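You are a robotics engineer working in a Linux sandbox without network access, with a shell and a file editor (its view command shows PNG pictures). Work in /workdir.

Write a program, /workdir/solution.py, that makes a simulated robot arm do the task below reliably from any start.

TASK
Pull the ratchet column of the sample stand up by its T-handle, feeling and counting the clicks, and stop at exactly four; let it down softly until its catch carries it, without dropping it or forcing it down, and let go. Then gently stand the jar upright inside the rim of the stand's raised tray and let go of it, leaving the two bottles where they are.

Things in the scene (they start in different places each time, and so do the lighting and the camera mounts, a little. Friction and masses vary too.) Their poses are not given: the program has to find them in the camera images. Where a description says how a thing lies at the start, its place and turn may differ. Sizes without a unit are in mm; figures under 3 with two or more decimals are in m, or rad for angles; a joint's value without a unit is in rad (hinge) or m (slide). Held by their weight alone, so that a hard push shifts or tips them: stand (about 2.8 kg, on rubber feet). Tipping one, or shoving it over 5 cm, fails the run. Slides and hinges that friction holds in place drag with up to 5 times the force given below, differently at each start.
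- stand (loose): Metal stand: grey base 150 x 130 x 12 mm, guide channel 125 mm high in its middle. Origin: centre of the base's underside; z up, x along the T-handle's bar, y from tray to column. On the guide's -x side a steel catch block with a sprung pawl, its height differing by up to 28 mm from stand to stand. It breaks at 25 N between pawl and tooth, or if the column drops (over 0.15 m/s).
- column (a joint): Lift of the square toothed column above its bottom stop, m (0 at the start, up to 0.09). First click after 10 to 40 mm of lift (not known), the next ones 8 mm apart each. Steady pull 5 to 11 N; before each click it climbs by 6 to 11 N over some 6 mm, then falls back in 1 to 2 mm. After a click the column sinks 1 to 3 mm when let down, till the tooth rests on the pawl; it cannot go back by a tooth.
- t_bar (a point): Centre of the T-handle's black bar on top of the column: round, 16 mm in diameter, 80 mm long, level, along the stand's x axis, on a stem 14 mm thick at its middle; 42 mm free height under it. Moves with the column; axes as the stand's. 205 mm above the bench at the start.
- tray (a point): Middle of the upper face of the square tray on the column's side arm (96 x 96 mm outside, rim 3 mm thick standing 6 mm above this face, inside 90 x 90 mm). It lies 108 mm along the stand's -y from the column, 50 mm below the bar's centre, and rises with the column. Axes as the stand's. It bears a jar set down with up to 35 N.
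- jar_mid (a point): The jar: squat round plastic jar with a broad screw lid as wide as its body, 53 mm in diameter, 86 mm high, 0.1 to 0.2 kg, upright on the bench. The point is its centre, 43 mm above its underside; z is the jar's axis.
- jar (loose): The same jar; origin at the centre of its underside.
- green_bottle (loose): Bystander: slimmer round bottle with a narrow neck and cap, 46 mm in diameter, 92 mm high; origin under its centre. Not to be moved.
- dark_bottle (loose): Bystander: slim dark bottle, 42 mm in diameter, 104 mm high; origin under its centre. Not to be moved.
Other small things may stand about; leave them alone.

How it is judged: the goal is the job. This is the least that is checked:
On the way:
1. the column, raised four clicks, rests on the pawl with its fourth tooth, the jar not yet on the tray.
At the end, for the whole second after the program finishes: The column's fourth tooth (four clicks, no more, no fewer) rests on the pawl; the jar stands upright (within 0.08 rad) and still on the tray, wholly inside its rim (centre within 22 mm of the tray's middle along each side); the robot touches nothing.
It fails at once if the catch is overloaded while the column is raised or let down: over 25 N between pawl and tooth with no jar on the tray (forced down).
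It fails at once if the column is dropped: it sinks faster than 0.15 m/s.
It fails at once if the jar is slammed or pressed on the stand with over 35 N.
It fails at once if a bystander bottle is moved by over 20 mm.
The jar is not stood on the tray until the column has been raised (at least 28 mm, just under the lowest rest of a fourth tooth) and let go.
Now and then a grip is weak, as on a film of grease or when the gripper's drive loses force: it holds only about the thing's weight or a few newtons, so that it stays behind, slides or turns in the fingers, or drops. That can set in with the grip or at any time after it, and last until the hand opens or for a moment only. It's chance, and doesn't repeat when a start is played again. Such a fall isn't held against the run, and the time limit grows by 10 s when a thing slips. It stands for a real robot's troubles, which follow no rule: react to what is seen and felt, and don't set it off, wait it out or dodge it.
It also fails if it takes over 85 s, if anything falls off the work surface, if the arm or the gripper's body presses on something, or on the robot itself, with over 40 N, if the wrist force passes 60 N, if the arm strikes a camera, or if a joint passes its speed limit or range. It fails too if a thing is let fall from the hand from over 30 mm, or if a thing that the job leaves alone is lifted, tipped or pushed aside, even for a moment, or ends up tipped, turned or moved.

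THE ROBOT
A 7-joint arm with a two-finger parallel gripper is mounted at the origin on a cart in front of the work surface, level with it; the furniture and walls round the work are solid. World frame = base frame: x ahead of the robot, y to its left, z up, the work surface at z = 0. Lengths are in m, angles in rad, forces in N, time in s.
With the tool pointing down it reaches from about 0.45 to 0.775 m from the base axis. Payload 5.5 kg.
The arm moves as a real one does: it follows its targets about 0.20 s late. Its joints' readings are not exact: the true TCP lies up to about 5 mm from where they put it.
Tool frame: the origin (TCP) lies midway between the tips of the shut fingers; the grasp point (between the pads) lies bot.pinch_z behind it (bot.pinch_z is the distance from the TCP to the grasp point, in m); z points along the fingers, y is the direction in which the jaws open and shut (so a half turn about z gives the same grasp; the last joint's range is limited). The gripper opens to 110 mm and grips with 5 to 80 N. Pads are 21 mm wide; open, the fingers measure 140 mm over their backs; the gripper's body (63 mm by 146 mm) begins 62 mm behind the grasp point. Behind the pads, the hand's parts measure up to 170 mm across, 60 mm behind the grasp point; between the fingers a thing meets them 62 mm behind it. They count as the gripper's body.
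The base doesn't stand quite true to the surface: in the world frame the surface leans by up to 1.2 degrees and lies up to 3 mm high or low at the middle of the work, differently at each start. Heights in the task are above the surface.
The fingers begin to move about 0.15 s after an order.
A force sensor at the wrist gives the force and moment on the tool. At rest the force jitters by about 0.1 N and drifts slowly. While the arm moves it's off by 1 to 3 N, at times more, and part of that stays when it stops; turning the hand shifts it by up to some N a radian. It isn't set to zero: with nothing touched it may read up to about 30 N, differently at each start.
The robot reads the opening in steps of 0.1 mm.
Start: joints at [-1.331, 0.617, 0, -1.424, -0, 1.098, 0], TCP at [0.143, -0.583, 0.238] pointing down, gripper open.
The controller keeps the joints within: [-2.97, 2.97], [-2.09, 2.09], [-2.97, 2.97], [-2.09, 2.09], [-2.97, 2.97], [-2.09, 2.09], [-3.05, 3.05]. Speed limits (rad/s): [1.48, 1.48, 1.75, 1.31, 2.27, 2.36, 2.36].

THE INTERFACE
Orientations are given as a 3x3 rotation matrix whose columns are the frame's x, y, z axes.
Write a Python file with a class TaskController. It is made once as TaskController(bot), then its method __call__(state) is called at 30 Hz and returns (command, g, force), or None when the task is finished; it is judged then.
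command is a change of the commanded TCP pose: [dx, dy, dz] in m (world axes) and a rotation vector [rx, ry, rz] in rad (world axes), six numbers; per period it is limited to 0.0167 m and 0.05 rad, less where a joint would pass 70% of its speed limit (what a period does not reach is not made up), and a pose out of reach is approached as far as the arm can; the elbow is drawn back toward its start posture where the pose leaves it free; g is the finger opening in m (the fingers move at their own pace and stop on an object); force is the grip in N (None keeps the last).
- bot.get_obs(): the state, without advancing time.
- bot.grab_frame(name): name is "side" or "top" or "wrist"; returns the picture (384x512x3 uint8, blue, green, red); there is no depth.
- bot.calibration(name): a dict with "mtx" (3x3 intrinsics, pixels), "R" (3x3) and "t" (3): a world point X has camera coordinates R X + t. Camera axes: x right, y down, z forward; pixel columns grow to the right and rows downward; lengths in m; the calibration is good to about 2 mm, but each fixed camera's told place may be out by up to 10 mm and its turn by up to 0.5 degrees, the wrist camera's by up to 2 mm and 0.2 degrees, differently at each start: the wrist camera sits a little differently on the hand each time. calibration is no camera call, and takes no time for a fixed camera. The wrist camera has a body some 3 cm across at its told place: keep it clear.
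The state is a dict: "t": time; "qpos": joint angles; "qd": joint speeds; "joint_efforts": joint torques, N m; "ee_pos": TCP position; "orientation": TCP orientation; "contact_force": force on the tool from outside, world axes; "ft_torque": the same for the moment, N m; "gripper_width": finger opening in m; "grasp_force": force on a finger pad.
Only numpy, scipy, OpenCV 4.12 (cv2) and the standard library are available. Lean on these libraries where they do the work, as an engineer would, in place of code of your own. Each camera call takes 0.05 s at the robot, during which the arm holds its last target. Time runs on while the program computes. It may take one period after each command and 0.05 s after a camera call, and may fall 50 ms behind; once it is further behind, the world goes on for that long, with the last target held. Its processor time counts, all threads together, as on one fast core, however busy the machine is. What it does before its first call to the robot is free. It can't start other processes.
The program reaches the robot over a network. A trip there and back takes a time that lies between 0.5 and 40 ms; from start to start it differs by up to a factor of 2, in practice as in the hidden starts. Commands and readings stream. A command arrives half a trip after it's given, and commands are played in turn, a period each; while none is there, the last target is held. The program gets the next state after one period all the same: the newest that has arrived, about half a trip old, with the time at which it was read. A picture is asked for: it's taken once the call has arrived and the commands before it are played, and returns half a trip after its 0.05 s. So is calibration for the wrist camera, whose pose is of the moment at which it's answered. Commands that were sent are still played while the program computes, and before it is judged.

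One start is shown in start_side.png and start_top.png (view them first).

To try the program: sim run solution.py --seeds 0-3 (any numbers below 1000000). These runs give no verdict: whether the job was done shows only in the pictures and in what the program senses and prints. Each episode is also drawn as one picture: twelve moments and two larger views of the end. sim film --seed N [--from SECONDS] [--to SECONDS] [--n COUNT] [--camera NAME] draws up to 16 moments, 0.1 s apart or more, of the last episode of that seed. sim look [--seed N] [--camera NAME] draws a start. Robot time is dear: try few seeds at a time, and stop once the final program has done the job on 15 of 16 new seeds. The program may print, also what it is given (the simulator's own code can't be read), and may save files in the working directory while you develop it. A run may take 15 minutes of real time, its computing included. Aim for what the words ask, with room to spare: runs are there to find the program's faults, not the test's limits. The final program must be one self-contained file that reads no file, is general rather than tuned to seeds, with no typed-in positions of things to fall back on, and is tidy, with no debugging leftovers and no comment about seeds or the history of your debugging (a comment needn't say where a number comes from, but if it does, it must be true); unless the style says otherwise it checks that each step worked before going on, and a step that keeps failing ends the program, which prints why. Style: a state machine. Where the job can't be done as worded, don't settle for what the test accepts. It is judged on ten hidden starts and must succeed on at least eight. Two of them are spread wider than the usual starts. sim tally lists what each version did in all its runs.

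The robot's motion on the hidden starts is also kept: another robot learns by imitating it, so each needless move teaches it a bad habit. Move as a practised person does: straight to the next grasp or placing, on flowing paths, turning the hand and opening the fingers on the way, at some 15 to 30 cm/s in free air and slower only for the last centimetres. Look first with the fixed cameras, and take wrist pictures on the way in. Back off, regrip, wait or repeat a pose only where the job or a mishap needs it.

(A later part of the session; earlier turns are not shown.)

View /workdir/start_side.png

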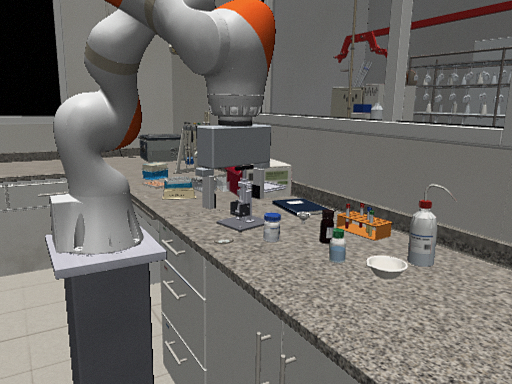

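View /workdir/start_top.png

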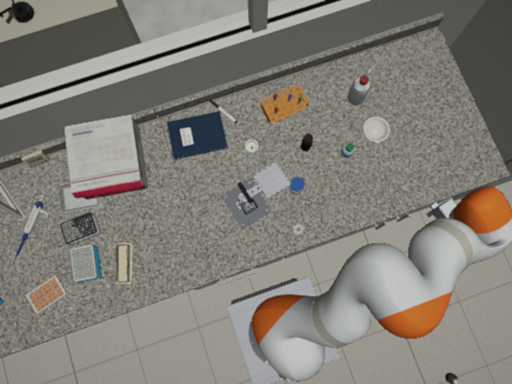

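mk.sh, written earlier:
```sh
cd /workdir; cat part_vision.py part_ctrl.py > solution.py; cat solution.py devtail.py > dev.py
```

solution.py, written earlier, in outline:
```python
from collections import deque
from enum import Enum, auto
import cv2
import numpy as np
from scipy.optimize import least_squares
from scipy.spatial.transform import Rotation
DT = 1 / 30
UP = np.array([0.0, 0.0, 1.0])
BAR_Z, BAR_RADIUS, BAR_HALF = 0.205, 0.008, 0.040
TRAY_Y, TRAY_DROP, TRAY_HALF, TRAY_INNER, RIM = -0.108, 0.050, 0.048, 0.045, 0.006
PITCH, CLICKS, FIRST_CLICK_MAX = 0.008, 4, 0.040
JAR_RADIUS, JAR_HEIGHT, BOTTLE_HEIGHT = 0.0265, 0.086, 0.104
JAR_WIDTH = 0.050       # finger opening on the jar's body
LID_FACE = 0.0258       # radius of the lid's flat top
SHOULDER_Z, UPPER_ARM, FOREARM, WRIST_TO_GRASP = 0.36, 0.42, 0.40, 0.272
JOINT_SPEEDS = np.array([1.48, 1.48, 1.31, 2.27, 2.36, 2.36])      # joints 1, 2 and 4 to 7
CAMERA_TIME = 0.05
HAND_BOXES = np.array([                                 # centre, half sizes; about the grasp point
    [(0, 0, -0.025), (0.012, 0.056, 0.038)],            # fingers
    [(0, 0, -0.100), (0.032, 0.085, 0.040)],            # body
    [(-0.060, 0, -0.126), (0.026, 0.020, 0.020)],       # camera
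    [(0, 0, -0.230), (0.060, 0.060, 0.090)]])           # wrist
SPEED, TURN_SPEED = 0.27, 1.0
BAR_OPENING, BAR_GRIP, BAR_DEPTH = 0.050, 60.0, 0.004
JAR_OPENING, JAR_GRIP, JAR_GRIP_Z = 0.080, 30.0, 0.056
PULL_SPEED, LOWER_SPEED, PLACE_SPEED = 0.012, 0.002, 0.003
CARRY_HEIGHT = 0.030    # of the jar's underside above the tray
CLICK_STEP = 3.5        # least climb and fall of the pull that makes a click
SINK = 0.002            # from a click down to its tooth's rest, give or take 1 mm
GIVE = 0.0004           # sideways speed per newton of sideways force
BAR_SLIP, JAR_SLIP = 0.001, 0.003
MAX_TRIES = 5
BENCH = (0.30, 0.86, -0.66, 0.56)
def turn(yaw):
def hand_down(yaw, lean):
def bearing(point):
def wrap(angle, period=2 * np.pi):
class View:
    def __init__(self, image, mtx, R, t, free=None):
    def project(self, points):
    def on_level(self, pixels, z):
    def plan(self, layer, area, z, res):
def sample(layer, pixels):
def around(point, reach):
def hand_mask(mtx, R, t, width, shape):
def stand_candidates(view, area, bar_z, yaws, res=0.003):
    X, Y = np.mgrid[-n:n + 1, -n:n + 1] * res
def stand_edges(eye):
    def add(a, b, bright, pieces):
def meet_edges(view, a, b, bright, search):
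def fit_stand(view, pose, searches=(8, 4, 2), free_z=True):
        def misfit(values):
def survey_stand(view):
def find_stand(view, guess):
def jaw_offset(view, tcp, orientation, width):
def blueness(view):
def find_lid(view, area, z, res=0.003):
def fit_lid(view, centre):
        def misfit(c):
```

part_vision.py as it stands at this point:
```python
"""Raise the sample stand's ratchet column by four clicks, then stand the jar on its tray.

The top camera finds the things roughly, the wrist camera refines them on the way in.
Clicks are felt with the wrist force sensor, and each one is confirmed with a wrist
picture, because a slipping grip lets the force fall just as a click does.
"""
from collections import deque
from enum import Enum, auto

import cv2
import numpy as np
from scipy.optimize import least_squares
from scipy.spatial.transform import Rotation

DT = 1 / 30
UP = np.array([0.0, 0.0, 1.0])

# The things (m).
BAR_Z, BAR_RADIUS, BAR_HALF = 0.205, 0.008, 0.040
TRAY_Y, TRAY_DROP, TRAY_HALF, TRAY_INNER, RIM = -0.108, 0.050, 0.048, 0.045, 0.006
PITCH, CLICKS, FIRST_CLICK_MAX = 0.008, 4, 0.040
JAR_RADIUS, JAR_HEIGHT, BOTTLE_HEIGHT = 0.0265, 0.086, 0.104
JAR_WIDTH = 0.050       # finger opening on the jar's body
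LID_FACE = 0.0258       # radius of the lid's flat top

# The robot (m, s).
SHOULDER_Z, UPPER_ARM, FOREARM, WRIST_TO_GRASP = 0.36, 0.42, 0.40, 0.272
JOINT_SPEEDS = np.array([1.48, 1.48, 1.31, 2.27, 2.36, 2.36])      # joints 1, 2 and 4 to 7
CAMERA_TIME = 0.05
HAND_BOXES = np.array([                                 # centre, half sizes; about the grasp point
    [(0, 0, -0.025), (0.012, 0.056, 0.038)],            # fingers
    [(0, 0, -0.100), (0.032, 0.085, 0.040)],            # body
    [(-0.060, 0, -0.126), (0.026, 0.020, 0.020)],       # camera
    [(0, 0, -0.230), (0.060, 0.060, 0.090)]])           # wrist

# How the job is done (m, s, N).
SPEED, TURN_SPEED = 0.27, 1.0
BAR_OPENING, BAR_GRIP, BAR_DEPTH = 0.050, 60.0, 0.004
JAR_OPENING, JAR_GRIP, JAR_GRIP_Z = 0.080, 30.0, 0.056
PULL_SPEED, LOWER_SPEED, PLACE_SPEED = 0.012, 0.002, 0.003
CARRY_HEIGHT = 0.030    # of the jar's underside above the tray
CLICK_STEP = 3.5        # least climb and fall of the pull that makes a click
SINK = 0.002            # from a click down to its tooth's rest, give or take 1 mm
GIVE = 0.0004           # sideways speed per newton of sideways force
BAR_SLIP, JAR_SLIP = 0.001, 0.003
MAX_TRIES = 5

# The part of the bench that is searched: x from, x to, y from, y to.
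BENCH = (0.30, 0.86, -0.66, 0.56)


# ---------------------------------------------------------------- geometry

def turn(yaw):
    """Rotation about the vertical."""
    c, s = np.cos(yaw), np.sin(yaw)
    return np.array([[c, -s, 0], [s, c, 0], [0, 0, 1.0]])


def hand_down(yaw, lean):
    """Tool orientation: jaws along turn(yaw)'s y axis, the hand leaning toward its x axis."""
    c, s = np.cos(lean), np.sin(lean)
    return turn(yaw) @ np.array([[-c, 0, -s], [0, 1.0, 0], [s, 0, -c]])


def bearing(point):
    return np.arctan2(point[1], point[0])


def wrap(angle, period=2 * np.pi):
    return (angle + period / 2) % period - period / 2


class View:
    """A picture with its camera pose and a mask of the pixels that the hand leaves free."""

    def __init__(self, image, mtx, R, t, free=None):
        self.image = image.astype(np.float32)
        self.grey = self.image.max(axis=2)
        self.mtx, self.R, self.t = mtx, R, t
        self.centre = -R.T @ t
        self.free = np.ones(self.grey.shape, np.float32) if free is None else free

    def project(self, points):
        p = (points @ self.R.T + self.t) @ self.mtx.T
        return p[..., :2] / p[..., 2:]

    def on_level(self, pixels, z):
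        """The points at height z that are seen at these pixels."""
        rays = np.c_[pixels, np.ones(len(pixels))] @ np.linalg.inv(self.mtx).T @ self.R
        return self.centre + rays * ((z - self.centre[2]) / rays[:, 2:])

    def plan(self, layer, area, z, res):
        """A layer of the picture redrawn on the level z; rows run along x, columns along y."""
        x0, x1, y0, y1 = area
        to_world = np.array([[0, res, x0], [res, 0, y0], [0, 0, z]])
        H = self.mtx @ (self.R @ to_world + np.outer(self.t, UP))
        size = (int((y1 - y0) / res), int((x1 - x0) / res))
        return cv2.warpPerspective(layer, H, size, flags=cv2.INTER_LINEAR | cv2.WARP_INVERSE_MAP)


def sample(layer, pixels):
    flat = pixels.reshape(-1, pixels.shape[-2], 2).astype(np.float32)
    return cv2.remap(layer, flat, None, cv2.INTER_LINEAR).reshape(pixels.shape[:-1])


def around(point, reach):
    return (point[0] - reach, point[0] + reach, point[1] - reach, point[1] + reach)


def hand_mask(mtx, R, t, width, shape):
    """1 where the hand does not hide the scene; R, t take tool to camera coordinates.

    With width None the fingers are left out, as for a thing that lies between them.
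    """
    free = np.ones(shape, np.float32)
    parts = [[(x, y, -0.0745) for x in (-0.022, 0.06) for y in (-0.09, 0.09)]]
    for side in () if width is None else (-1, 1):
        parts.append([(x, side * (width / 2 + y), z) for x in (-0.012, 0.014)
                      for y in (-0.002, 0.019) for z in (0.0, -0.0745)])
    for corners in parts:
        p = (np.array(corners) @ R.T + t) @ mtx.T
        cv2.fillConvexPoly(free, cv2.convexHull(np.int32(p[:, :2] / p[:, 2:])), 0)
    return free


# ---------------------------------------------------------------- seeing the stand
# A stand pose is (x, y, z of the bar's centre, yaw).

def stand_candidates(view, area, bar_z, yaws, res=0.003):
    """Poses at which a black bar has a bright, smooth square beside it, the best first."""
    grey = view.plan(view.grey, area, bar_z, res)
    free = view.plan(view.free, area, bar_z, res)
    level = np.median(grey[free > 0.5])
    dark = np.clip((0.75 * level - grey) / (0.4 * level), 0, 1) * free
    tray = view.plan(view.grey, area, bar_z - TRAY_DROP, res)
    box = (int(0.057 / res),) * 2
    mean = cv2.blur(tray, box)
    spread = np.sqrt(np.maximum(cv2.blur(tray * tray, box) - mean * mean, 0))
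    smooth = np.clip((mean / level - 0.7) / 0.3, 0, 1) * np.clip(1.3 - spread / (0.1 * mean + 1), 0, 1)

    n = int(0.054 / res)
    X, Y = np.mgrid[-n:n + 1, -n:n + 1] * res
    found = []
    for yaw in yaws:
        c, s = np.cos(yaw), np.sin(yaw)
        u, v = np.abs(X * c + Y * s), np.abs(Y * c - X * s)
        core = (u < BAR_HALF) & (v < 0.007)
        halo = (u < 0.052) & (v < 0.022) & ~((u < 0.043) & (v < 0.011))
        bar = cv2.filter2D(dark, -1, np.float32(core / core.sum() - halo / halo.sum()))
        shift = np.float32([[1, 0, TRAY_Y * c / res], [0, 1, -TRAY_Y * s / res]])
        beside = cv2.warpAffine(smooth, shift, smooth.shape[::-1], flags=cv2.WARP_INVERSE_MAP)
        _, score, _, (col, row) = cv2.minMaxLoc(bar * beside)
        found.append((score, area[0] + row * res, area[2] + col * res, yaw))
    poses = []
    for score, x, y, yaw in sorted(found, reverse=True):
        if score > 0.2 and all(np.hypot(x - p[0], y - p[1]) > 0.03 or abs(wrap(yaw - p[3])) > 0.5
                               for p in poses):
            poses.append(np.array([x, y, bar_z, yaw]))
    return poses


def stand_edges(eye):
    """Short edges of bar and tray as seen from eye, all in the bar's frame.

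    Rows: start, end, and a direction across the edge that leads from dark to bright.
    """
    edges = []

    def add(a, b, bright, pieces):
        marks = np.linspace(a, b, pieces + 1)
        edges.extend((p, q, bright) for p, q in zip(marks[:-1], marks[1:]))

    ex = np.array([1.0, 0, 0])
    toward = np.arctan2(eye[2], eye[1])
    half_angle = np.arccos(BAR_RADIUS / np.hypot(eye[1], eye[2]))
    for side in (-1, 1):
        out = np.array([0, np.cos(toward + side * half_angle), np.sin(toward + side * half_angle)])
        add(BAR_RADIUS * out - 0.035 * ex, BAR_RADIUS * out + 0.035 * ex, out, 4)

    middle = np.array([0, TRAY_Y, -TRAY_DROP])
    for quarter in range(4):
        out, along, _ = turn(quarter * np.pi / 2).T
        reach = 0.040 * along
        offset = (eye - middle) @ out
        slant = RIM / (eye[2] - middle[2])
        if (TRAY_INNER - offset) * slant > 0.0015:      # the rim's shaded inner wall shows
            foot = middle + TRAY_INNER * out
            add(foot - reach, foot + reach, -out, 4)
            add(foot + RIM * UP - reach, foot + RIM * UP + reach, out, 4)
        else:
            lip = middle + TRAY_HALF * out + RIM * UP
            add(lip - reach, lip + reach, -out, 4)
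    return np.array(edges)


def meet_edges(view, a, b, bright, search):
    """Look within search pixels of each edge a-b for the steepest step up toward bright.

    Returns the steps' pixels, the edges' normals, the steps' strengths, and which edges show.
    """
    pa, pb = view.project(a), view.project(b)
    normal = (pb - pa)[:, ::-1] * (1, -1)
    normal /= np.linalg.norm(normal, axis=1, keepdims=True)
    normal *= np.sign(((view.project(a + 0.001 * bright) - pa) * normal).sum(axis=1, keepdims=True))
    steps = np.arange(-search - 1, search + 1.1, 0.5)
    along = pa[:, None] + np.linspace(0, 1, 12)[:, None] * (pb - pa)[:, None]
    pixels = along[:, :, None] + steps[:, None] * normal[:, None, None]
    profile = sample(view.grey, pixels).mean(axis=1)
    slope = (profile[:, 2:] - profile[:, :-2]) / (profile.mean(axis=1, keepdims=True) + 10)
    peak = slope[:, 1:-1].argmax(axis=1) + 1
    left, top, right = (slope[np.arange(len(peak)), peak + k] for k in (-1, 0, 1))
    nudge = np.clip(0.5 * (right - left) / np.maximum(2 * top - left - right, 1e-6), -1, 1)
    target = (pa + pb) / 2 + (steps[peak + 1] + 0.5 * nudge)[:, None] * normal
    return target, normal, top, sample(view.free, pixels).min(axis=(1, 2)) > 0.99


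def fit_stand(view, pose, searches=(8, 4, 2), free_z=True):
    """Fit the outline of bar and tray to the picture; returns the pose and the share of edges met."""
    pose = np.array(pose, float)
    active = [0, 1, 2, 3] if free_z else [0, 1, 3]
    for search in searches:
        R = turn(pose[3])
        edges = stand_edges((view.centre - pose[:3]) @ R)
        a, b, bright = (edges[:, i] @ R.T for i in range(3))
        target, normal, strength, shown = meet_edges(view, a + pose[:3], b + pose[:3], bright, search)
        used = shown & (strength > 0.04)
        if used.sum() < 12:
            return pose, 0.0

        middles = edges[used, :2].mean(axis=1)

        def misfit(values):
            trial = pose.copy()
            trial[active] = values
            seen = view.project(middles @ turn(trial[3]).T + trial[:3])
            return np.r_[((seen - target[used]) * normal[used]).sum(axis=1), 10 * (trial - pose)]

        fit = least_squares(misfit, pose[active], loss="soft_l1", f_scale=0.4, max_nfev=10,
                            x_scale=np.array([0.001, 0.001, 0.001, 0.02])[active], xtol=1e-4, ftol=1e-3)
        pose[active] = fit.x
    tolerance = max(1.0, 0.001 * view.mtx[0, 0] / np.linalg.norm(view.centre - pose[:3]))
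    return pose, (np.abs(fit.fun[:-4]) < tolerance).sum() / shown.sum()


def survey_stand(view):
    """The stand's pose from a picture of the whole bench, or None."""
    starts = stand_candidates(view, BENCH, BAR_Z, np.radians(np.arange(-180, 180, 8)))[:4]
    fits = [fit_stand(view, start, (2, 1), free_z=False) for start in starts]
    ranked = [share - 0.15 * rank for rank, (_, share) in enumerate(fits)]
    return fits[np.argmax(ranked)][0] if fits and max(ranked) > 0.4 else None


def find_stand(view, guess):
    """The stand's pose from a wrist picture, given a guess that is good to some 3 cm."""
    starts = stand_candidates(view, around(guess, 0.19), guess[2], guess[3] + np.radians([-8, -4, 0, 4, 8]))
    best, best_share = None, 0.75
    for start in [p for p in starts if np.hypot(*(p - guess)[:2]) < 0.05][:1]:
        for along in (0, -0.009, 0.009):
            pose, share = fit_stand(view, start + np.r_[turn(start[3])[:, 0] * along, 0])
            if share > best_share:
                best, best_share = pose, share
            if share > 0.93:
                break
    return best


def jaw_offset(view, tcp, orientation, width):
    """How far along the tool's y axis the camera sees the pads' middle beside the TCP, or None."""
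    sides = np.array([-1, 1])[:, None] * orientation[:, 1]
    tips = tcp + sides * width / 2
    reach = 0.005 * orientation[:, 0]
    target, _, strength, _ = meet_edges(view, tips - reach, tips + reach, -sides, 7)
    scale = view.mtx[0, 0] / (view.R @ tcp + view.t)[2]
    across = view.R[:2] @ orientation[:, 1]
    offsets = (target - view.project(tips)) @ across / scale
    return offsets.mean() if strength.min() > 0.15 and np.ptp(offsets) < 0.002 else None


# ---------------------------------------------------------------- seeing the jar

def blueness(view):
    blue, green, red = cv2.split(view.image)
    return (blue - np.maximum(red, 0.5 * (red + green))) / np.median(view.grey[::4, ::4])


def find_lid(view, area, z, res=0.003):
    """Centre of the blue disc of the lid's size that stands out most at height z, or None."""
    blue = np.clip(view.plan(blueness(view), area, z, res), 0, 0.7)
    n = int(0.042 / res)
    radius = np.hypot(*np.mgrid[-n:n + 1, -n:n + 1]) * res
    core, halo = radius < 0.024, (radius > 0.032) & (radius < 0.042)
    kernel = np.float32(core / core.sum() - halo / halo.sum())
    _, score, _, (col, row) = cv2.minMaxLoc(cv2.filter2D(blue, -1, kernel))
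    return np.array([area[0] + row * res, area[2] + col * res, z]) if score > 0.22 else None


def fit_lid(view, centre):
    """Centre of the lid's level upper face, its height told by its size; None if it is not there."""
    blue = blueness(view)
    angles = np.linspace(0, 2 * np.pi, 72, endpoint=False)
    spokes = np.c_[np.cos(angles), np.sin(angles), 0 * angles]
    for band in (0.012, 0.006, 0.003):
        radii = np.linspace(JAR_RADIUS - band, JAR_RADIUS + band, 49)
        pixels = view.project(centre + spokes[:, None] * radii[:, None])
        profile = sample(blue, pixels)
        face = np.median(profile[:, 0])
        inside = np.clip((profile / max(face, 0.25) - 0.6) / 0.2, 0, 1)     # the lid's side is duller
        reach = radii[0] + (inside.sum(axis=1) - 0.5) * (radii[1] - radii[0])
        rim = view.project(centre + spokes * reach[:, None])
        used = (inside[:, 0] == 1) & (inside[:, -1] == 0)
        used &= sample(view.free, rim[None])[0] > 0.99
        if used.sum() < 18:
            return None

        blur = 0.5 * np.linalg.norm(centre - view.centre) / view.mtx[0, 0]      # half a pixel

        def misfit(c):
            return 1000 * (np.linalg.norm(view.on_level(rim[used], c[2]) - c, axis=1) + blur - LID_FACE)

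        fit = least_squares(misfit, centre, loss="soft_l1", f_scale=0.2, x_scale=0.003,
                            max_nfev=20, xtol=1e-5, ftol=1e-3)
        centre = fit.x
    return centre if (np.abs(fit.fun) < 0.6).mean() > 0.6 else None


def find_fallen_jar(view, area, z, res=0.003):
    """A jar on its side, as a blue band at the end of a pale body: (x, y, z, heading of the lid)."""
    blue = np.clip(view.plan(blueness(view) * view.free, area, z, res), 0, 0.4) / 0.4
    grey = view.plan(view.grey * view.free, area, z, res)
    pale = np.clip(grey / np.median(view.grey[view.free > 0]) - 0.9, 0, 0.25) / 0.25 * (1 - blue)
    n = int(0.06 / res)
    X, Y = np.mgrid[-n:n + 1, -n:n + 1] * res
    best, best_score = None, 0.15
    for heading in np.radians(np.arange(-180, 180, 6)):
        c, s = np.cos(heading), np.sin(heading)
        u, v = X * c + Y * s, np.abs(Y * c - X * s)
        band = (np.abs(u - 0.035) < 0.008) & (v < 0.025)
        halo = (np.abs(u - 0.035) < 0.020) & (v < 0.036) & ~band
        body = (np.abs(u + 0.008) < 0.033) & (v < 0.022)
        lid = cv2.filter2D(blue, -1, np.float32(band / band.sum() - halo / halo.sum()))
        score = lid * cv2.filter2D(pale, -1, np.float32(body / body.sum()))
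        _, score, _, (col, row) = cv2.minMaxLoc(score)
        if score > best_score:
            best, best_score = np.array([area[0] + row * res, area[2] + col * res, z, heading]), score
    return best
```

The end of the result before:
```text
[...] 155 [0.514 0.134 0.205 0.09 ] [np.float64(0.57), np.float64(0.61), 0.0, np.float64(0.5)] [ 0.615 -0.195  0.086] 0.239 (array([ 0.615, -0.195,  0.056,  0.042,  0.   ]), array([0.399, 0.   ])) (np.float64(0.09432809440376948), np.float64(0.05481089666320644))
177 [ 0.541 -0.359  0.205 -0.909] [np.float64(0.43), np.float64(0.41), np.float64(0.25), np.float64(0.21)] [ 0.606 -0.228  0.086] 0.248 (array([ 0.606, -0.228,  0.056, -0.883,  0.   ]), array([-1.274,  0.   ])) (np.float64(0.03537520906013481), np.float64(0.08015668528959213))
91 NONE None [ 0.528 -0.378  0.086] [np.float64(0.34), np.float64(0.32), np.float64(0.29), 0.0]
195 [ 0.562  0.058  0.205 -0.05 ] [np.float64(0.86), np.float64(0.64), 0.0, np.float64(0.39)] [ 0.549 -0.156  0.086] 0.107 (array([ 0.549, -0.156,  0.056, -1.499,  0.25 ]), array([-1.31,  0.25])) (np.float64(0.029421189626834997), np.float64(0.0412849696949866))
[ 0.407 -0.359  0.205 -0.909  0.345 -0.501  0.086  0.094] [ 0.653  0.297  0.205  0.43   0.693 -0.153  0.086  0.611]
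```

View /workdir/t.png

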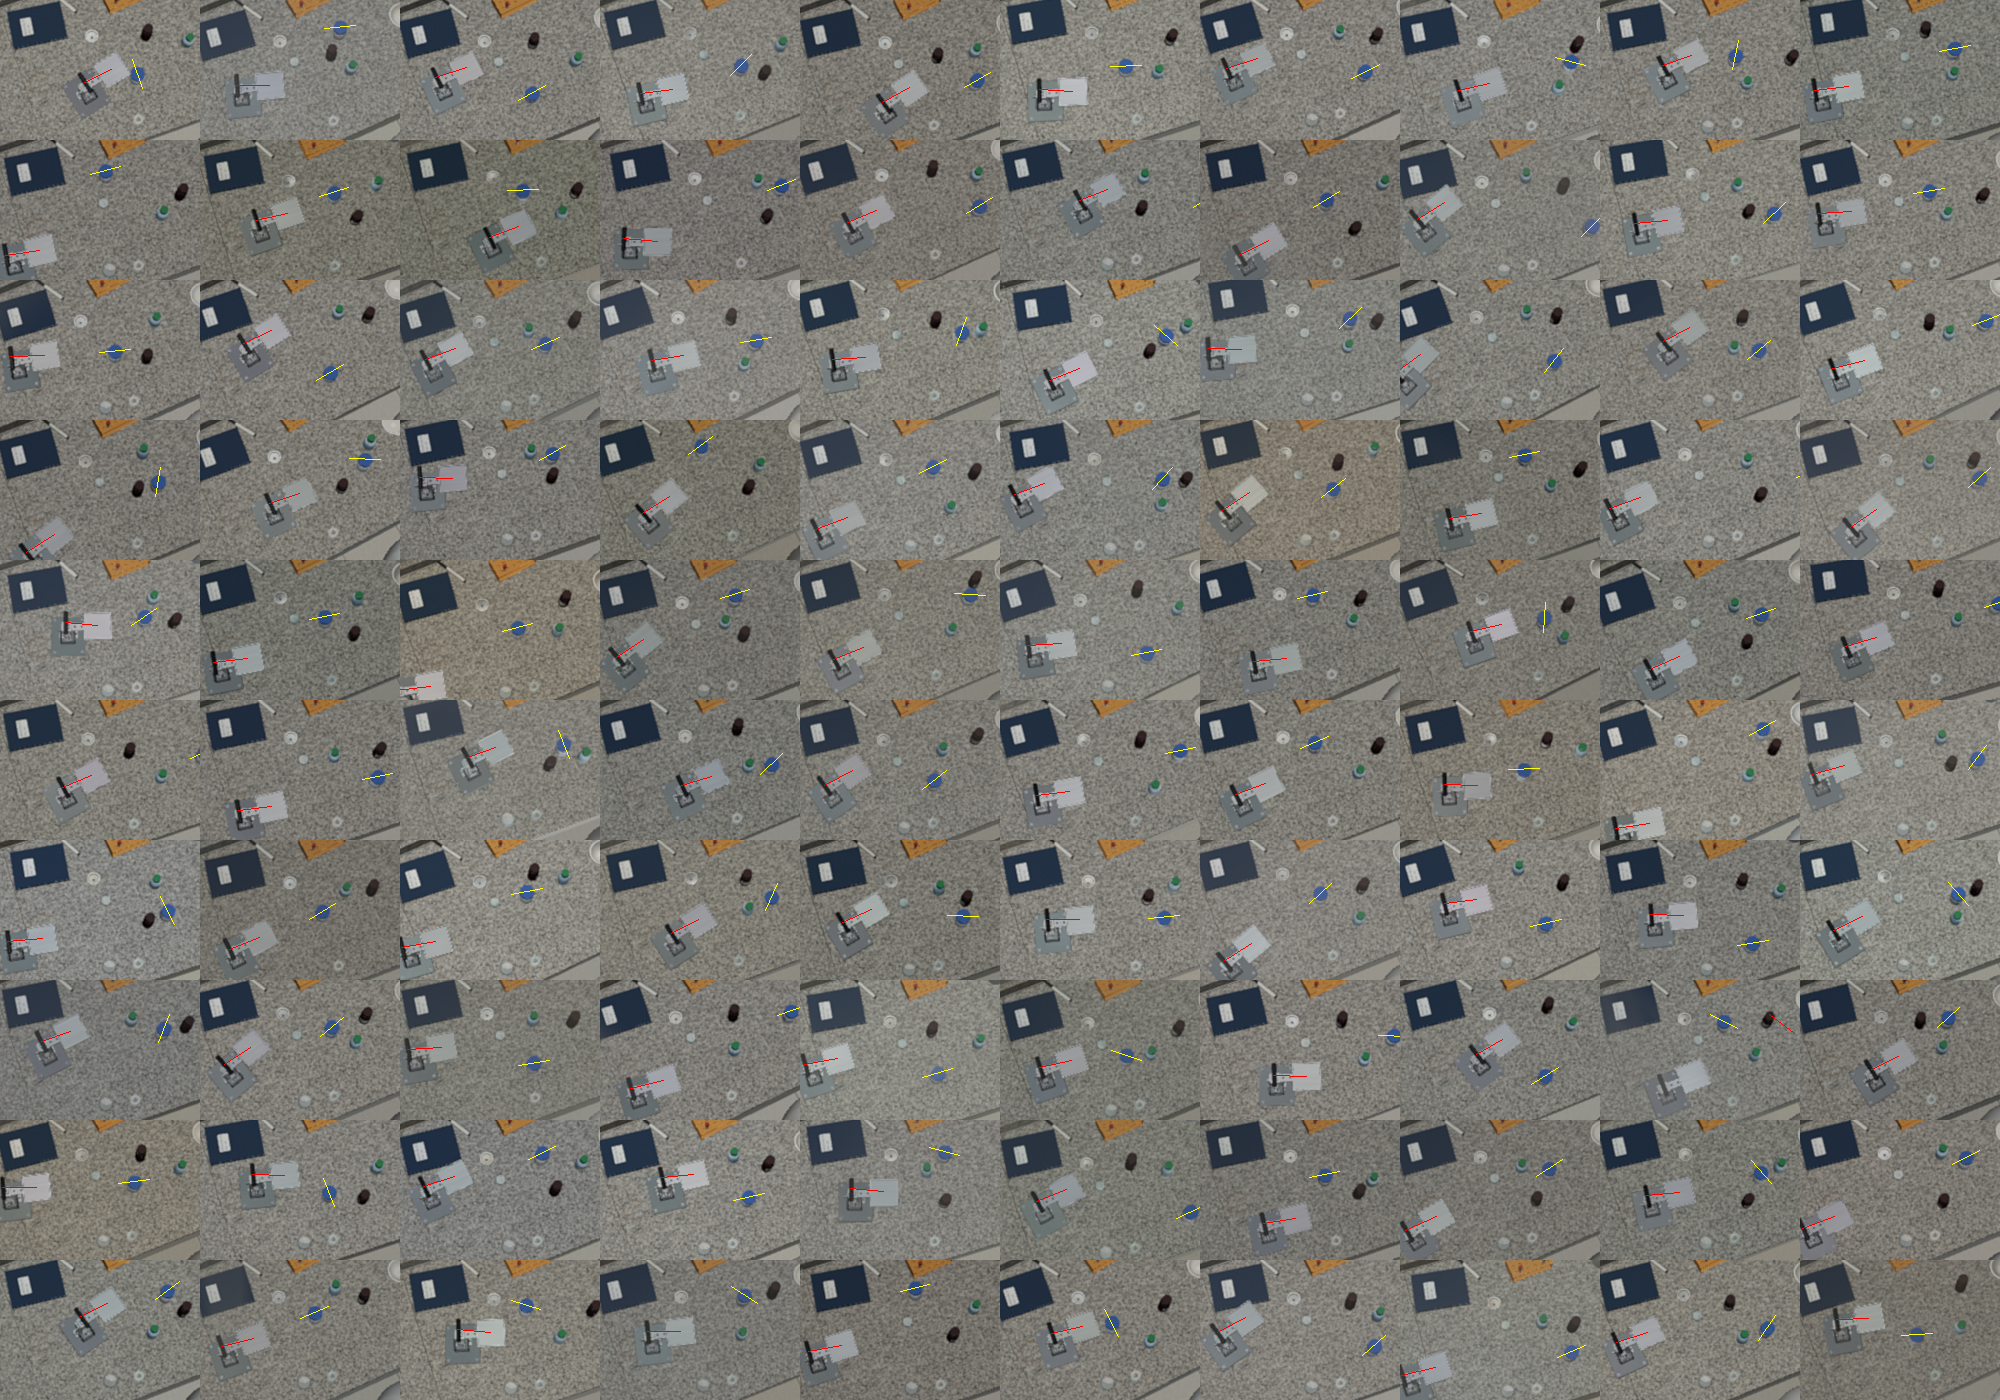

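```bash
cd /workdir; cat > t6.py <<'E'
from solution import *
import pickle
c=pickle.load(open('data/cap_219535465.pkl','rb'))['top'][1]
F=[l.split()[1] for l in open('/workdir/looks.txt')]
I=[]
for k in(177,190,115,155,101,131):
    im=cv2.imread(F[k-100]);I.append(cv2.resize(im[130:270,150:310],None,fx=4,fy=4,interpolation=cv2.INTER_CUBIC))
cv2.imwrite('t.png',np.vstack([np.hstack(I[:3]),np.hstack(I[3:])]))
E
python3 t6.py; sim look --seed 177 --camera wrist
```

View /workdir/t.png

```text
picture: /workdir/pics/look_104.png
```

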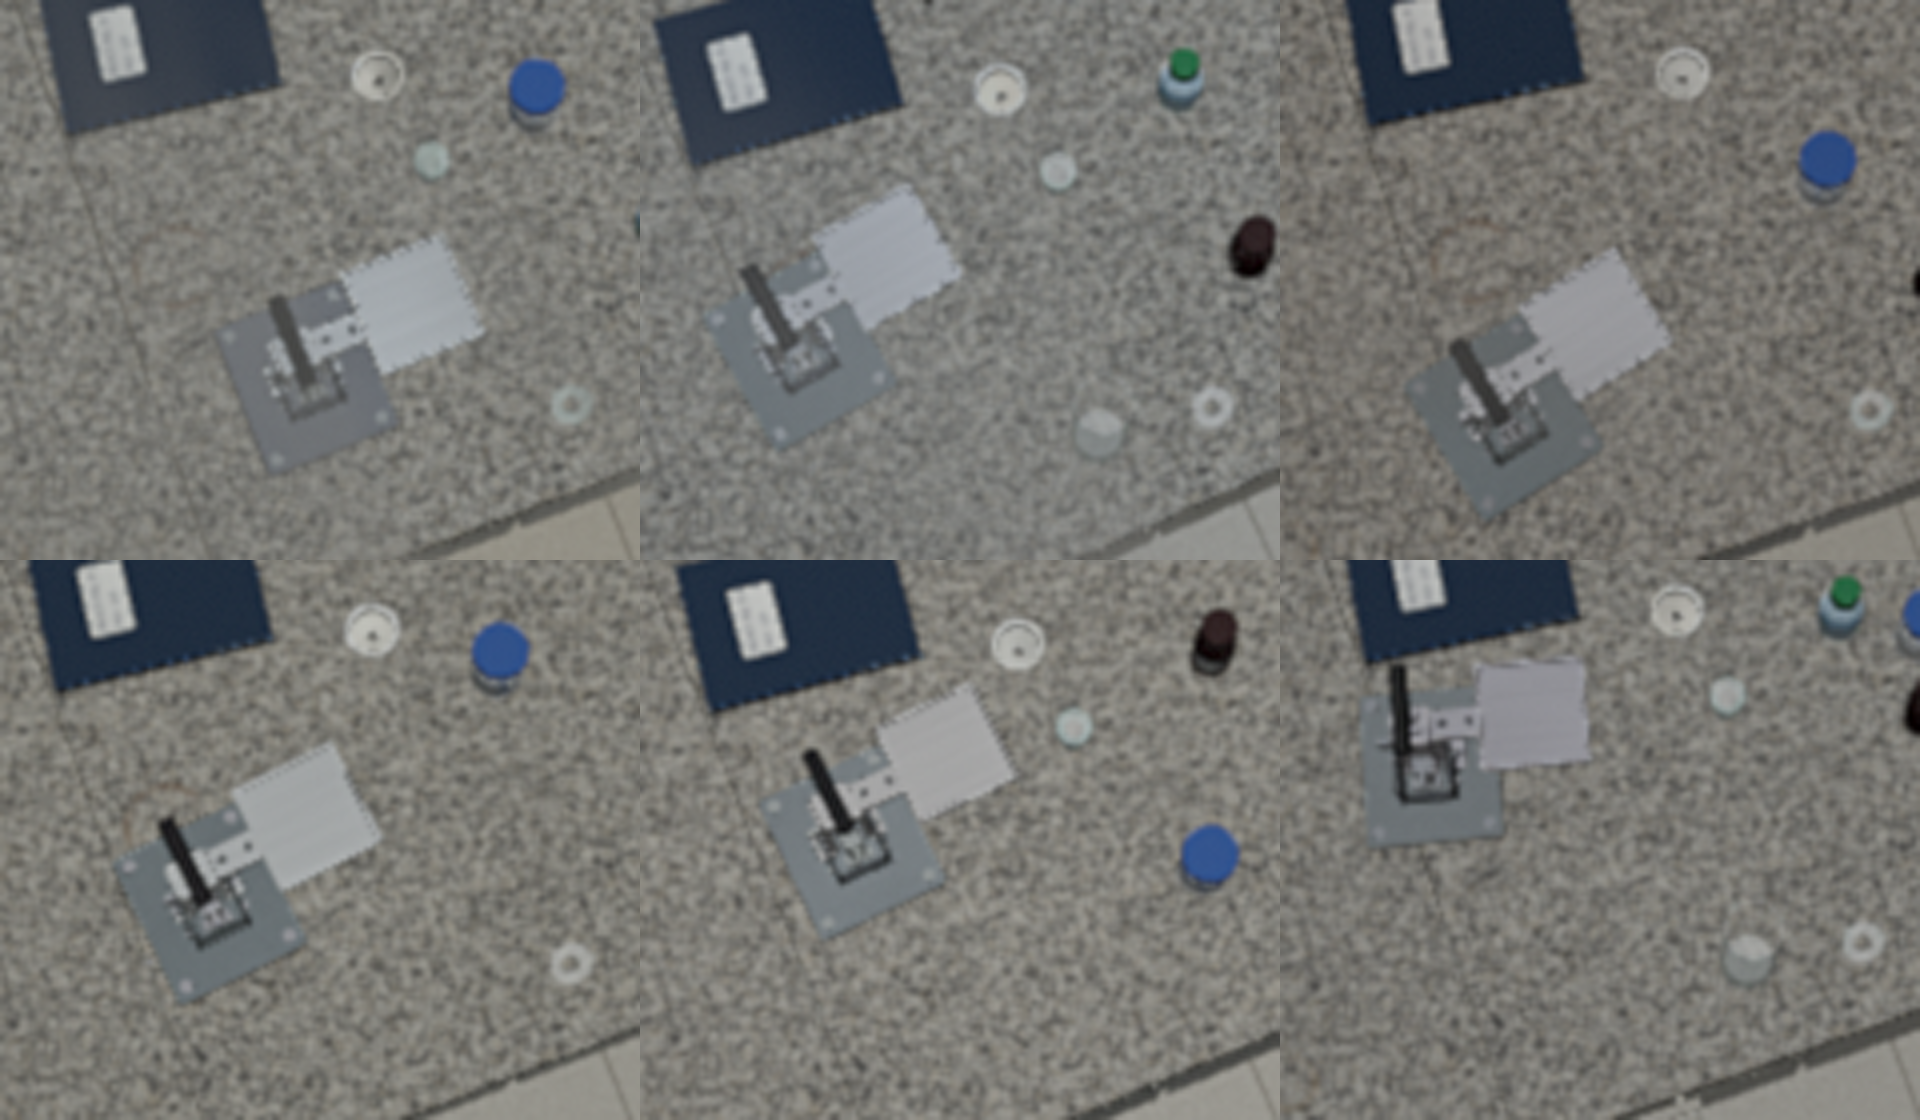

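```bash
cd /workdir; python3 - <<'E'
def rep(a,b):
    global s
    assert s.count(a)==1,(a,s.count(a)); s=s.replace(a,b)
s=open('part_vision.py').read()
rep("dark = np.clip((0.75 * level - grey) / (0.4 * level), 0, 1) * free","dark = np.clip((0.85 * level - grey) / (0.25 * level), 0, 1) * free")
rep("    smooth = np.clip((mean / level - 0.7) / 0.3, 0, 1) * np.clip(1.3 - spread / (0.1 * mean + 1), 0, 1)","    speckle = np.median(spread[free > 0.5])\n    smooth = np.clip((mean / level - 0.8) / 0.25, 0, 1) * np.clip(1.5 * (1 - spread / speckle), 0, 1)")
rep("""        found.append((score, area[0] + row * res, area[2] + col * res, yaw))""","""        found.append((score, area[0] + row * res, area[2] + col * res, yaw))""")
rep("            poses.append(np.array([x, y, bar_z, yaw]))\n    return poses","            poses.append(np.array([x, y, bar_z, yaw]))\n            SC.append(round(score,2))\n    return poses")
s=s.replace("DT = 1 / 30","DT = 1 / 30\nSC=[]")
open('pv_test.py','w').write(s)
E
cat > t7.py <<'E'
from pv_test import *
import pickle,glob
np.set_printoptions(suppress=True,precision=2,linewidth=160)
c=pickle.load(open('data/cap_219535465.pkl','rb'))['top'][1]
F=['start_top.png']+[l.split()[1] for l in open('/workdir/looks.txt')]
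M=[]
for k,f in enumerate(F):
    v=View(cv2.imread(f),c['mtx'],c['R'],c['t']);SC.clear()
    st=stand_candidates(v,BENCH,BAR_Z,np.radians(np.arange(-180,180,8)))[:4]
    fit=[fit_stand(v,x,(2,1),False) for x in st];sh=np.array([x[1] for x in fit]);sc=np.array(SC[:4])
    ok=[abs(p[3])<.6 and .36<p[0]<.7 and -.06<p[1]<.33 for p in st]
    tot=sh+sc;good=max([t for t,o in zip(tot,ok) if o]+[0]);bad=max([t for t,o in zip(tot,ok) if not o]+[0])
    M.append((good,bad))
    if good-bad<.45 or not ok[0] or k+99 in(177,190): print(k+99,sc,sh,ok,st[0],fit[0][0])
M=np.array(M);print(M[:,0].min(),M[:,1].max())
for f in sorted(glob.glob('data/run_*')):
    log,views=pickle.load(open(f,'rb'))
    for t,st,im,mtx,R,tt,free,p in views:
        v=View(im,mtx,R,tt,np.float32(free))
        if st=='top': g=survey_stand(v)
        if st=='REACH_BAR':
            SC.clear();q=find_stand(v,g);print(SC[:1],None if q is None else ((q-g)*1e3).round(0),q is not None and round(fit_stand(v,q)[1],2),end=' ')
    print()
E
python3 t7.py
```

```text
102 [0.87 0.84 0.76 0.62] [0.   0.83 0.   0.  ] [np.False_, np.True_, np.False_, np.False_] [0.8  0.25 0.2  3.  ] [0.8  0.25 0.2  3.  ]
105 [0.9  0.78 0.55 0.42] [0.   0.82 0.   0.36] [np.False_, np.True_, np.False_, np.True_] [0.79 0.26 0.2  3.  ] [0.79 0.26 0.2  3.  ]
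110 [0.86 0.81 0.7  0.66] [0.   0.86 0.   0.  ] [np.False_, np.True_, np.False_, np.False_] [0.79 0.26 0.2  3.  ] [0.79 0.26 0.2  3.  ]
113 [0.87 0.84 0.56 0.45] [0.   0.79 0.   0.58] [np.False_, np.True_, np.False_, np.True_] [0.79 0.28 0.2  3.  ] [0.79 0.28 0.2  3.  ]
115 [0.86 0.83 0.76 0.37] [0. 1. 0. 0.] [np.False_, np.True_, np.False_, np.False_] [0.8  0.25 0.2  3.  ] [0.8  0.25 0.2  3.  ]
120 [0.87 0.81 0.63 0.59] [0.   0.86 0.   0.68] [np.False_, np.True_, np.False_, np.True_] [ 0.77  0.31  0.2  -3.14] [ 0.77  0.31  0.2  -3.14]
122 [0.86 0.86 0.42 0.39] [0.   0.79 0.   0.  ] [np.False_, np.True_, np.False_, np.False_] [0.78 0.3  0.2  3.  ] [0.78 0.3  0.2  3.  ]
124 [0.86 0.81 0.7  0.62] [0.   0.92 0.   0.  ] [np.False_, np.True_, np.False_, np.False_] [0.8  0.22 0.2  2.86] [0.8  0.22 0.2  2.86]
126 [0.87 0.83 0.65 0.59] [0.   0.82 0.   0.  ] [np.False_, np.True_, np.False_, np.False_] [ 0.77  0.31  0.2  -3.14] [ 0.77  0.31  0.2  -3.14]
129 [0.89 0.86 0.68 0.63] [0.   0.88 0.   0.  ] [np.False_, np.True_, np.False_, np.False_] [0.77 0.28 0.2  3.  ] [0.77 0.28 0.2  3.  ]
131 [0.86 0.82 0.79 0.57] [0.   0.64 0.   0.  ] [np.False_, np.True_, np.False_, np.False_] [0.81 0.24 0.2  3.  ] [0.81 0.24 0.2  3.  ]
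135 [0.86 0.82 0.81 0.44] [0.   0.82 0.   0.61] [np.False_, np.True_, np.False_, np.False_] [0.8  0.26 0.2  3.  ] [0.8  0.26 0.2  3.  ]
136 [0.86 0.84 0.79 0.58] [0. 1. 0. 0.] [np.False_, np.True_, np.False_, np.False_] [0.81 0.26 0.2  3.  ] [0.81 0.26 0.2  3.  ]
137 [0.88 0.85 0.77 0.49] [0.   0.71 0.   0.  ] [np.False_, np.True_, np.False_, np.False_] [0.79 0.27 0.2  3.  ] [0.79 0.27 0.2  3.  ]
142 [0.86 0.83 0.5  0.49] [0.   0.86 0.38 0.  ] [np.False_, np.True_, np.False_, np.False_] [0.77 0.29 0.2  3.  ] [0.77 0.29 0.2  3.  ]
145 [0.89 0.89 0.8  0.43] [0. 1. 0. 0.] [np.False_, np.True_, np.False_, np.False_] [0.8  0.29 0.2  3.  ] [0.8  0.29 0.2  3.  ]
148 [0.85 0.81 0.76 0.67] [0.31 0.79 0.   0.  ] [np.False_, np.True_, np.False_, np.False_] [0.8  0.23 0.2  2.86] [0.8  0.23 0.2  2.88]
149 [0.85 0.83 0.78 0.59] [0.   0.92 0.   0.83] [np.False_, np.True_, np.False_, np.True_] [0.8  0.26 0.2  3.  ] [0.8  0.26 0.2  3.  ]
152 [0.89 0.87 0.6  0.45] [0.   0.92 0.   0.42] [np.False_, np.True_, np.False_, np.True_] [0.79 0.27 0.2  3.  ] [0.79 0.27 0.2  3.  ]
155 [0.87 0.85 0.8  0.38] [0.   0.57 0.   0.5 ] [np.False_, np.True_, np.False_, np.False_] [0.8  0.28 0.2  3.  ] [0.8  0.28 0.2  3.  ]
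163 [0.86 0.84 0.68 0.65] [0.   0.86 0.   0.  ] [np.False_, np.True_, np.False_, np.False_] [0.79 0.25 0.2  3.  ] [0.79 0.25 0.2  3.  ]
166 [0.88 0.79 0.65 0.63] [0.   0.86 0.   0.  ] [np.False_, np.True_, np.False_, np.False_] [0.78 0.29 0.2  3.  ] [0.78 0.29 0.2  3.  ]
167 [0.86 0.85 0.67 0.64] [0.   0.79 0.   0.  ] [np.False_, np.True_, np.False_, np.False_] [0.79 0.25 0.2  3.  ] [0.79 0.25 0.2  3.  ]
174 [0.88 0.82 0.56 0.51] [0.   0.86 0.   0.  ] [np.False_, np.True_, np.False_, np.False_] [0.76 0.27 0.2  3.  ] [0.76 0.27 0.2  3.  ]
175 [0.88 0.86 0.69 0.48] [0.   0.92 0.   0.  ] [np.False_, np.True_, np.False_, np.False_] [0.78 0.25 0.2  3.  ] [0.78 0.25 0.2  3.  ]
177 [0.73 0.47 0.37 0.26] [1.   0.   0.   0.46] [np.True_, np.False_, np.False_, np.True_] [0.45 0.06 0.2  0.07] [0.45 0.06 0.2  0.01]
180 [0.84 0.81 0.79 0.62] [0.   0.86 0.   0.  ] [np.False_, np.True_, np.False_, np.False_] [0.79 0.25 0.2  2.86] [0.79 0.25 0.2  2.86]
181 [0.88 0.85 0.58 0.39] [0.   0.71 0.   0.36] [np.False_, np.True_, np.False_, np.True_] [0.79 0.27 0.2  3.  ] [0.79 0.27 0.2  3.  ]
182 [0.86 0.76 0.7  0.57] [0.   0.79 0.   0.  ] [np.False_, np.True_, np.False_, np.False_] [0.78 0.27 0.2  3.  ] [0.78 0.27 0.2  3.  ]
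185 [0.86 0.84 0.8  0.4 ] [0.   0.92 0.   0.39] [np.False_, np.True_, np.False_, np.False_] [0.81 0.24 0.2  3.  ] [0.81 0.24 0.2  3.  ]
186 [0.87 0.85 0.6  0.47] [0.   0.82 0.   0.  ] [np.False_, np.True_, np.False_, np.False_] [0.79 0.29 0.2  3.  ] [0.79 0.29 0.2  3.  ]
189 [0.94 0.69 0.63 0.53] [0.79 0.   0.   0.96] [np.True_, np.False_, np.False_, np.False_] [ 0.58 -0.05  0.2   0.21] [ 0.58 -0.05  0.2   0.21]
190 [0.76 0.57 0.5  0.49] [0.82 0.   0.39 0.  ] [np.True_, np.False_, np.False_, np.False_] [0.53 0.18 0.2  0.21] [0.53 0.18 0.2  0.14]
195 [0.87 0.83 0.64 0.61] [0.   0.86 0.   0.  ] [np.False_, np.True_, np.False_, np.False_] [ 0.77  0.31  0.2  -3.14] [ 0.77  0.31  0.2  -3.14]
198 [0.87 0.82 0.81 0.62] [0.   0.   0.86 0.  ] [np.False_, np.False_, np.True_, np.False_] [0.79 0.27 0.2  3.  ] [0.79 0.27 0.2  3.  ]
1.4214285714285713 1.4883333333333333
[0.92] [  6. -17.  -3.   8.] 1.0 [0.93] [  5. -17.  -3.   9.] 1.0 
[0.9] [-10.  -2.   2.  22.] 1.0 [0.92] [-10.  -2.   2.  21.] 1.0 
[0.9] [-2.  6. -3. 14.] 1.0 [0.9] [-2.  6. -2. 17.] 1.0 
[0.9] [-10.  -2.   2.  22.] 1.0 [0.92] [-10.  -2.   2.  21.] 1.0 
[0.92] [  6. -17.  -3.   8.] 1.0 [0.93] [  6. -17.  -3.   9.] 1.0 
[0.89] [-13.  -6.  -1.  11.] 1.0 [0.92] [-13.  -7.  -2.  10.] 1.0 
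[0.93] [-3. -4.  2.  1.] 1.0 [0.93] [-3. -4.  1.  3.] 1.0 
[0.92] [ 1. -2. -4. 15.] 1.0 [0.92] [ 1. -2. -5. 16.] 1.0 
[0.91] [-1. -0.  5. 10.] 1.0 [0.91] [-2. -0.  5. 10.] 1.0 
[0.92] [ 6. -7. -0. 35.] 1.0 [0.91] [ 6. -6. -0. 39.] 1.0 
[0.95] [-13.  -5.  -1.  19.] 1.0 [0.95] [-13.  -5.  -1.  18.] 1.0 
[0.91] [-2.  4. -1.  3.] 1.0 [0.93] [-2.  4. -1.  4.] 1.0 
[0.93] [-2. -7. -1. 13.] 1.0 [0.94] [-2. -7. -1. 14.] 1.0 
[0.94] [ 16.  -3.  -5. -30.] 1.0 [0.94] [ 16.  -3.  -5. -29.] 1.0 
[0.93] [-3. -4.  2.  1.] 1.0 [0.93] [-3. -4.  1.  3.] 1.0 
[0.92] [ 1. -2. -4. 15.] 1.0 [0.92] [ 1. -2. -5. 16.] 1.0 
[0.95] [-13.  -5.  -1.  19.] 1.0 [0.95] [-13.  -5.  -1.  18.] 1.0 
[0.92] [ 1. -2. -4. 15.] 1.0 [0.92] [ 1. -2. -5. 16.] 1.0 
[0.93] [-3. -4.  2.  1.] 1.0 [0.93] [-3. -4.  1.  3.] 1.0 
[0.91] [-1. -0.  5. 10.] 1.0 [0.91] [-2. -0.  5. 10.] 1.0 
[0.92] [ 1. -2. -4. 15.] 1.0 [0.91] [ 1. -2. -5. 16.] 1.0 
[0.95] [-13.  -5.  -1.  19.] 1.0 [0.95] [-13.  -5.  -1.  18.] 1.0 
[0.94] [ 16.  -3.  -5. -30.] 1.0 [0.94] [ 16.  -4.  -5. -29.] 1.0 
[0.91] [-1. -0.  5. 10.] 1.0 [0.91] [-2. -0.  5. 10.] 1.0 
[0.93] [-3. -4.  2.  1.] 1.0 [0.93] [-3. -4.  1.  3.] 1.0
```

```bash
cd /workdir; python3 - <<'E'
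def rep(a,b):
    global s
    assert s.count(a)==1,(a,s.count(a)); s=s.replace(a,b)
def span(a,b,new):
    global s
    i=s.index(a);j=s.index(b,i) if b else len(s);s=s[:i]+new+s[j:]
s=open('part_vision.py').read()
rep("dark = np.clip((0.75 * level - grey) / (0.4 * level), 0, 1) * free","dark = np.clip((0.85 * level - grey) / (0.25 * level), 0, 1) * free")
rep("    smooth = np.clip((mean / level - 0.7) / 0.3, 0, 1) * np.clip(1.3 - spread / (0.1 * mean + 1), 0, 1)","""    speckle = np.median(spread[free > 0.5])
    smooth = np.clip((mean / level - 0.8) / 0.25, 0, 1) * np.clip(1.5 * (1 - spread / speckle), 0, 1)
    rows, cols = np.indices(grey.shape) * res
    in_reach = np.hypot(area[0] + rows, area[2] + cols) < REACH""")
rep("cv2.minMaxLoc(bar * beside)","cv2.minMaxLoc(bar * beside * in_reach)")
rep('"""Poses at which a black bar has a bright, smooth square beside it, the best first."""','"""Scores and poses at which a dark bar has a bright, smooth square beside it, the best first."""')
span("    poses = []\n    for score, x","def stand_edges",'''    distinct = []
    for score, x, y, yaw in sorted(found, reverse=True):
        if score > 0.2 and all(np.hypot(x - p[0], y - p[1]) > 0.03 or abs(wrap(yaw - p[3])) > 0.5
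                               for _, p in distinct):
            distinct.append((score, np.array([x, y, bar_z, yaw])))
    return distinct


''')
span("    starts = stand_candidates(view, BENCH","def find_stand",'''    best, best_score = None, 1.0
    for score, start in stand_candidates(view, BENCH, BAR_Z, np.radians(np.arange(-180, 180, 8)))[:5]:
        pose, share = fit_stand(view, start, (2, 1), free_z=False)
        if score + share > best_score and np.hypot(*(pose - start)[:2]) < 0.015:
            best, best_score = pose, score + share
    return best


''')
rep("[p for p in starts if","[p for _, p in starts if")
rep("CAMERA_TIME = 0.05\n","REACH, CAMERA_TIME = 0.78, 0.05\n")
open('part_vision.py','w').write(s)
E
sh mk.sh
cat > t7.py <<'E'
from solution import *
import pickle,glob
np.set_printoptions(suppress=True,precision=2,linewidth=160)
c=pickle.load(open('data/cap_219535465.pkl','rb'))['top'][1]
F=['start_top.png']+[l.split()[1] for l in open('/workdir/looks.txt')]
M=[]
for k,f in enumerate(F):
    v=View(cv2.imread(f),c['mtx'],c['R'],c['t'])
    C=stand_candidates(v,BENCH,BAR_Z,np.radians(np.arange(-180,180,8)))[:5];p=survey_stand(v)
    fit=[fit_stand(v,x,(2,1),False) for _,x in C];tot=[c_[0]+x[1] for c_,x in zip(C,fit)]
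    same=[np.hypot(*(x[0]-p)[:2])<.03 and abs(wrap(x[0][3]-p[3]))<.3 for x in fit]
    good=max(t for t,o in zip(tot,same) if o);bad=max([t for t,o in zip(tot,same) if not o]+[0]);M.append((good,bad,*p))
    b=np.clip(v.plan(blueness(v),BENCH,.086,.003),0,.7);l=find_lid(v,BENCH,.086)
    if good-bad<.5 or not same[0]: print(k+99,np.array(tot),p,[x[0] for x in fit])
M=np.array(M);print(M.min(0),M.max(0))
E
python3 t7.py; sim run dev.py --seeds 177 | grep -v drawn;  sim run dev.py --seeds 195 | grep -v drawn; sim run dev.py --seeds 189-190 | grep -v drawn
```

```text
101 [1.44 1.02 0.62 0.87 0.39] [0.57 0.11 0.2  0.07] [array([0.57, 0.11, 0.2 , 0.07]), array([0.73, 0.28, 0.2 , 3.  ]), array([0.63, 0.45, 0.2 , 1.47]), array([0.53, 0.1 , 0.2 , 0.48]), array([ 0.67,  0.03,  0.2 , -1.47])]
120 [1.21 1.67 1.27 0.54 0.35] [0.6  0.07 0.2  0.19] [array([0.72, 0.31, 0.2 , 3.06]), array([0.6 , 0.07, 0.2 , 0.19]), array([0.59, 0.07, 0.2 , 0.28]), array([0.61, 0.48, 0.2 , 1.47]), array([ 0.69,  0.04,  0.2 , -0.65])]
124 [1.19 1.73 0.56 0.85 0.89] [0.48 0.1  0.2  0.09] [array([0.75, 0.23, 0.2 , 2.89]), array([0.48, 0.1 , 0.2 , 0.09]), array([0.67, 0.4 , 0.2 , 1.33]), array([0.45, 0.09, 0.2 , 0.47]), array([ 0.5 ,  0.1 ,  0.2 , -0.13])]
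126 [1.65 1.2  0.55 0.87 0.61] [0.57 0.26 0.2  0.43] [array([0.57, 0.26, 0.2 , 0.43]), array([0.72, 0.31, 0.2 , 3.07]), array([0.61, 0.49, 0.2 , 1.47]), array([0.53, 0.23, 0.2 , 0.96]), array([ 0.67,  0.08,  0.2 , -2.53])]
174 [1.22 1.67 0.47 0.44 0.95] [ 0.53  0.11  0.2  -0.06] [array([0.72, 0.27, 0.2 , 3.  ]), array([ 0.53,  0.11,  0.2 , -0.06]), array([0.62, 0.45, 0.2 , 1.47]), array([ 0.65,  0.03,  0.2 , -1.47]), array([ 0.55,  0.11,  0.2 , -0.24])]
181 [1.56 1.12 0.74 0.84 0.31] [0.62 0.14 0.2  0.08] [array([0.62, 0.14, 0.2 , 0.08]), array([0.74, 0.28, 0.2 , 2.98]), array([0.57, 0.12, 0.2 , 0.5 ]), array([ 0.65,  0.14,  0.2 , -0.2 ]), array([0.64, 0.44, 0.2 , 1.47])]
195 [1.2  1.68 0.47 0.85 0.72] [ 0.56  0.06  0.2  -0.05] [array([0.72, 0.31, 0.2 , 3.07]), array([ 0.56,  0.06,  0.2 , -0.05]), array([0.61, 0.48, 0.2 , 1.47]), array([0.52, 0.05, 0.2 , 0.32]), array([ 0.58,  0.06,  0.2 , -0.26])]
[ 1.42  0.34  0.41 -0.05  0.2  -0.4 ] [1.93 1.24 0.65 0.3  0.2  0.43]
seed 177: ran (24.42 s, 0.14 s of it while the program computed)
  peaks (forces smoothed over 0.04 s; joint_speed as a share of its limit): {'wrist_N': 17.49, 'joint_speed': 0.54}
  printed:
    rest 57.7 first 0.033860249342862386 n 4
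    jar off [-2.   2.8 84.1] pose [ 0.44 -0.07  0.34  0.2   0.  ]
    221223374 REACH_BAR@0.0 GRIP_BAR@4.2 PULL@5.2 LET_DOWN@11.2 RELEASE_BAR@12.7 REACH_JAR@12.9 GRIP_JAR@15.9 LIFT_JAR@16.8 CARRY@17.4 SET_DOWN@19.0 RELEASE_JAR@21.8 DONE@23.1
    {'down': np.float64(5.7), 'set': np.float64(3.5)}
1 run
seed 195: ran (26.32 s, 0.18 s of it while the program computed)
  peaks (forces smoothed over 0.04 s; joint_speed as a share of its limit): {'wrist_N': 19.2, 'joint_speed': 0.3}
  printed:
    rest 50.0 first 0.02806221939633141 n 4
    jar off [ 4.8  6.2 88. ] pose [ 0.54 -0.08  0.33 -1.37  0.25]
    221255391 REACH_BAR@0.0 GRIP_BAR@4.3 PULL@5.3 LET_DOWN@10.8 RELEASE_BAR@12.4 REACH_JAR@12.6 GRIP_JAR@15.8 LIFT_JAR@16.8 CARRY@17.3 SET_DOWN@19.1 RELEASE_JAR@23.7 DONE@24.9
    {'down': np.float64(4.0), 'set': np.float64(3.6)}
1 run
seed 189: ran (22.23 s, 0.2 s of it while the program computed)
  peaks (forces smoothed over 0.04 s; joint_speed as a share of its limit): {'wrist_N': 16.4, 'joint_speed': 0.33}
  printed:
    rest 38.1 first 0.014819166015151597 n 4
    jar off [ 0.1  0.  87. ] pose [ 0.58 -0.16  0.32  0.61  0.  ]
    221282547 REACH_BAR@0.0 GRIP_BAR@4.2 PULL@5.2 LET_DOWN@9.4 RELEASE_BAR@10.9 REACH_JAR@11.2 GRIP_JAR@14.1 LIFT_JAR@15.1 CARRY@15.6 SET_DOWN@17.3 RELEASE_JAR@19.5 DONE@20.8
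    {'down': np.float64(4.3), 'set': np.float64(6.3)}
seed 190: ran (25.72 s, 0.19 s of it while the program computed)
  peaks (forces smoothed over 0.04 s; joint_speed as a share of its limit): {'wrist_N': 19.01, 'joint_speed': 0.29}
  printed:
    rest 49.9 first 0.027707944764373438 n 4
    jar off [ 0.5 -0.3 87.4] pose [0.54 0.04 0.33 0.76 0.  ]
    221285777 REACH_BAR@0.0 GRIP_BAR@5.0 PULL@6.0 LET_DOWN@11.5 RELEASE_BAR@13.1 REACH_JAR@13.3 GRIP_JAR@17.2 LIFT_JAR@18.1 CARRY@18.6 SET_DOWN@21.0 RELEASE_JAR@23.1 DONE@24.3
    {'down': np.float64(4.4), 'set': np.float64(6.3)}
2 run
```

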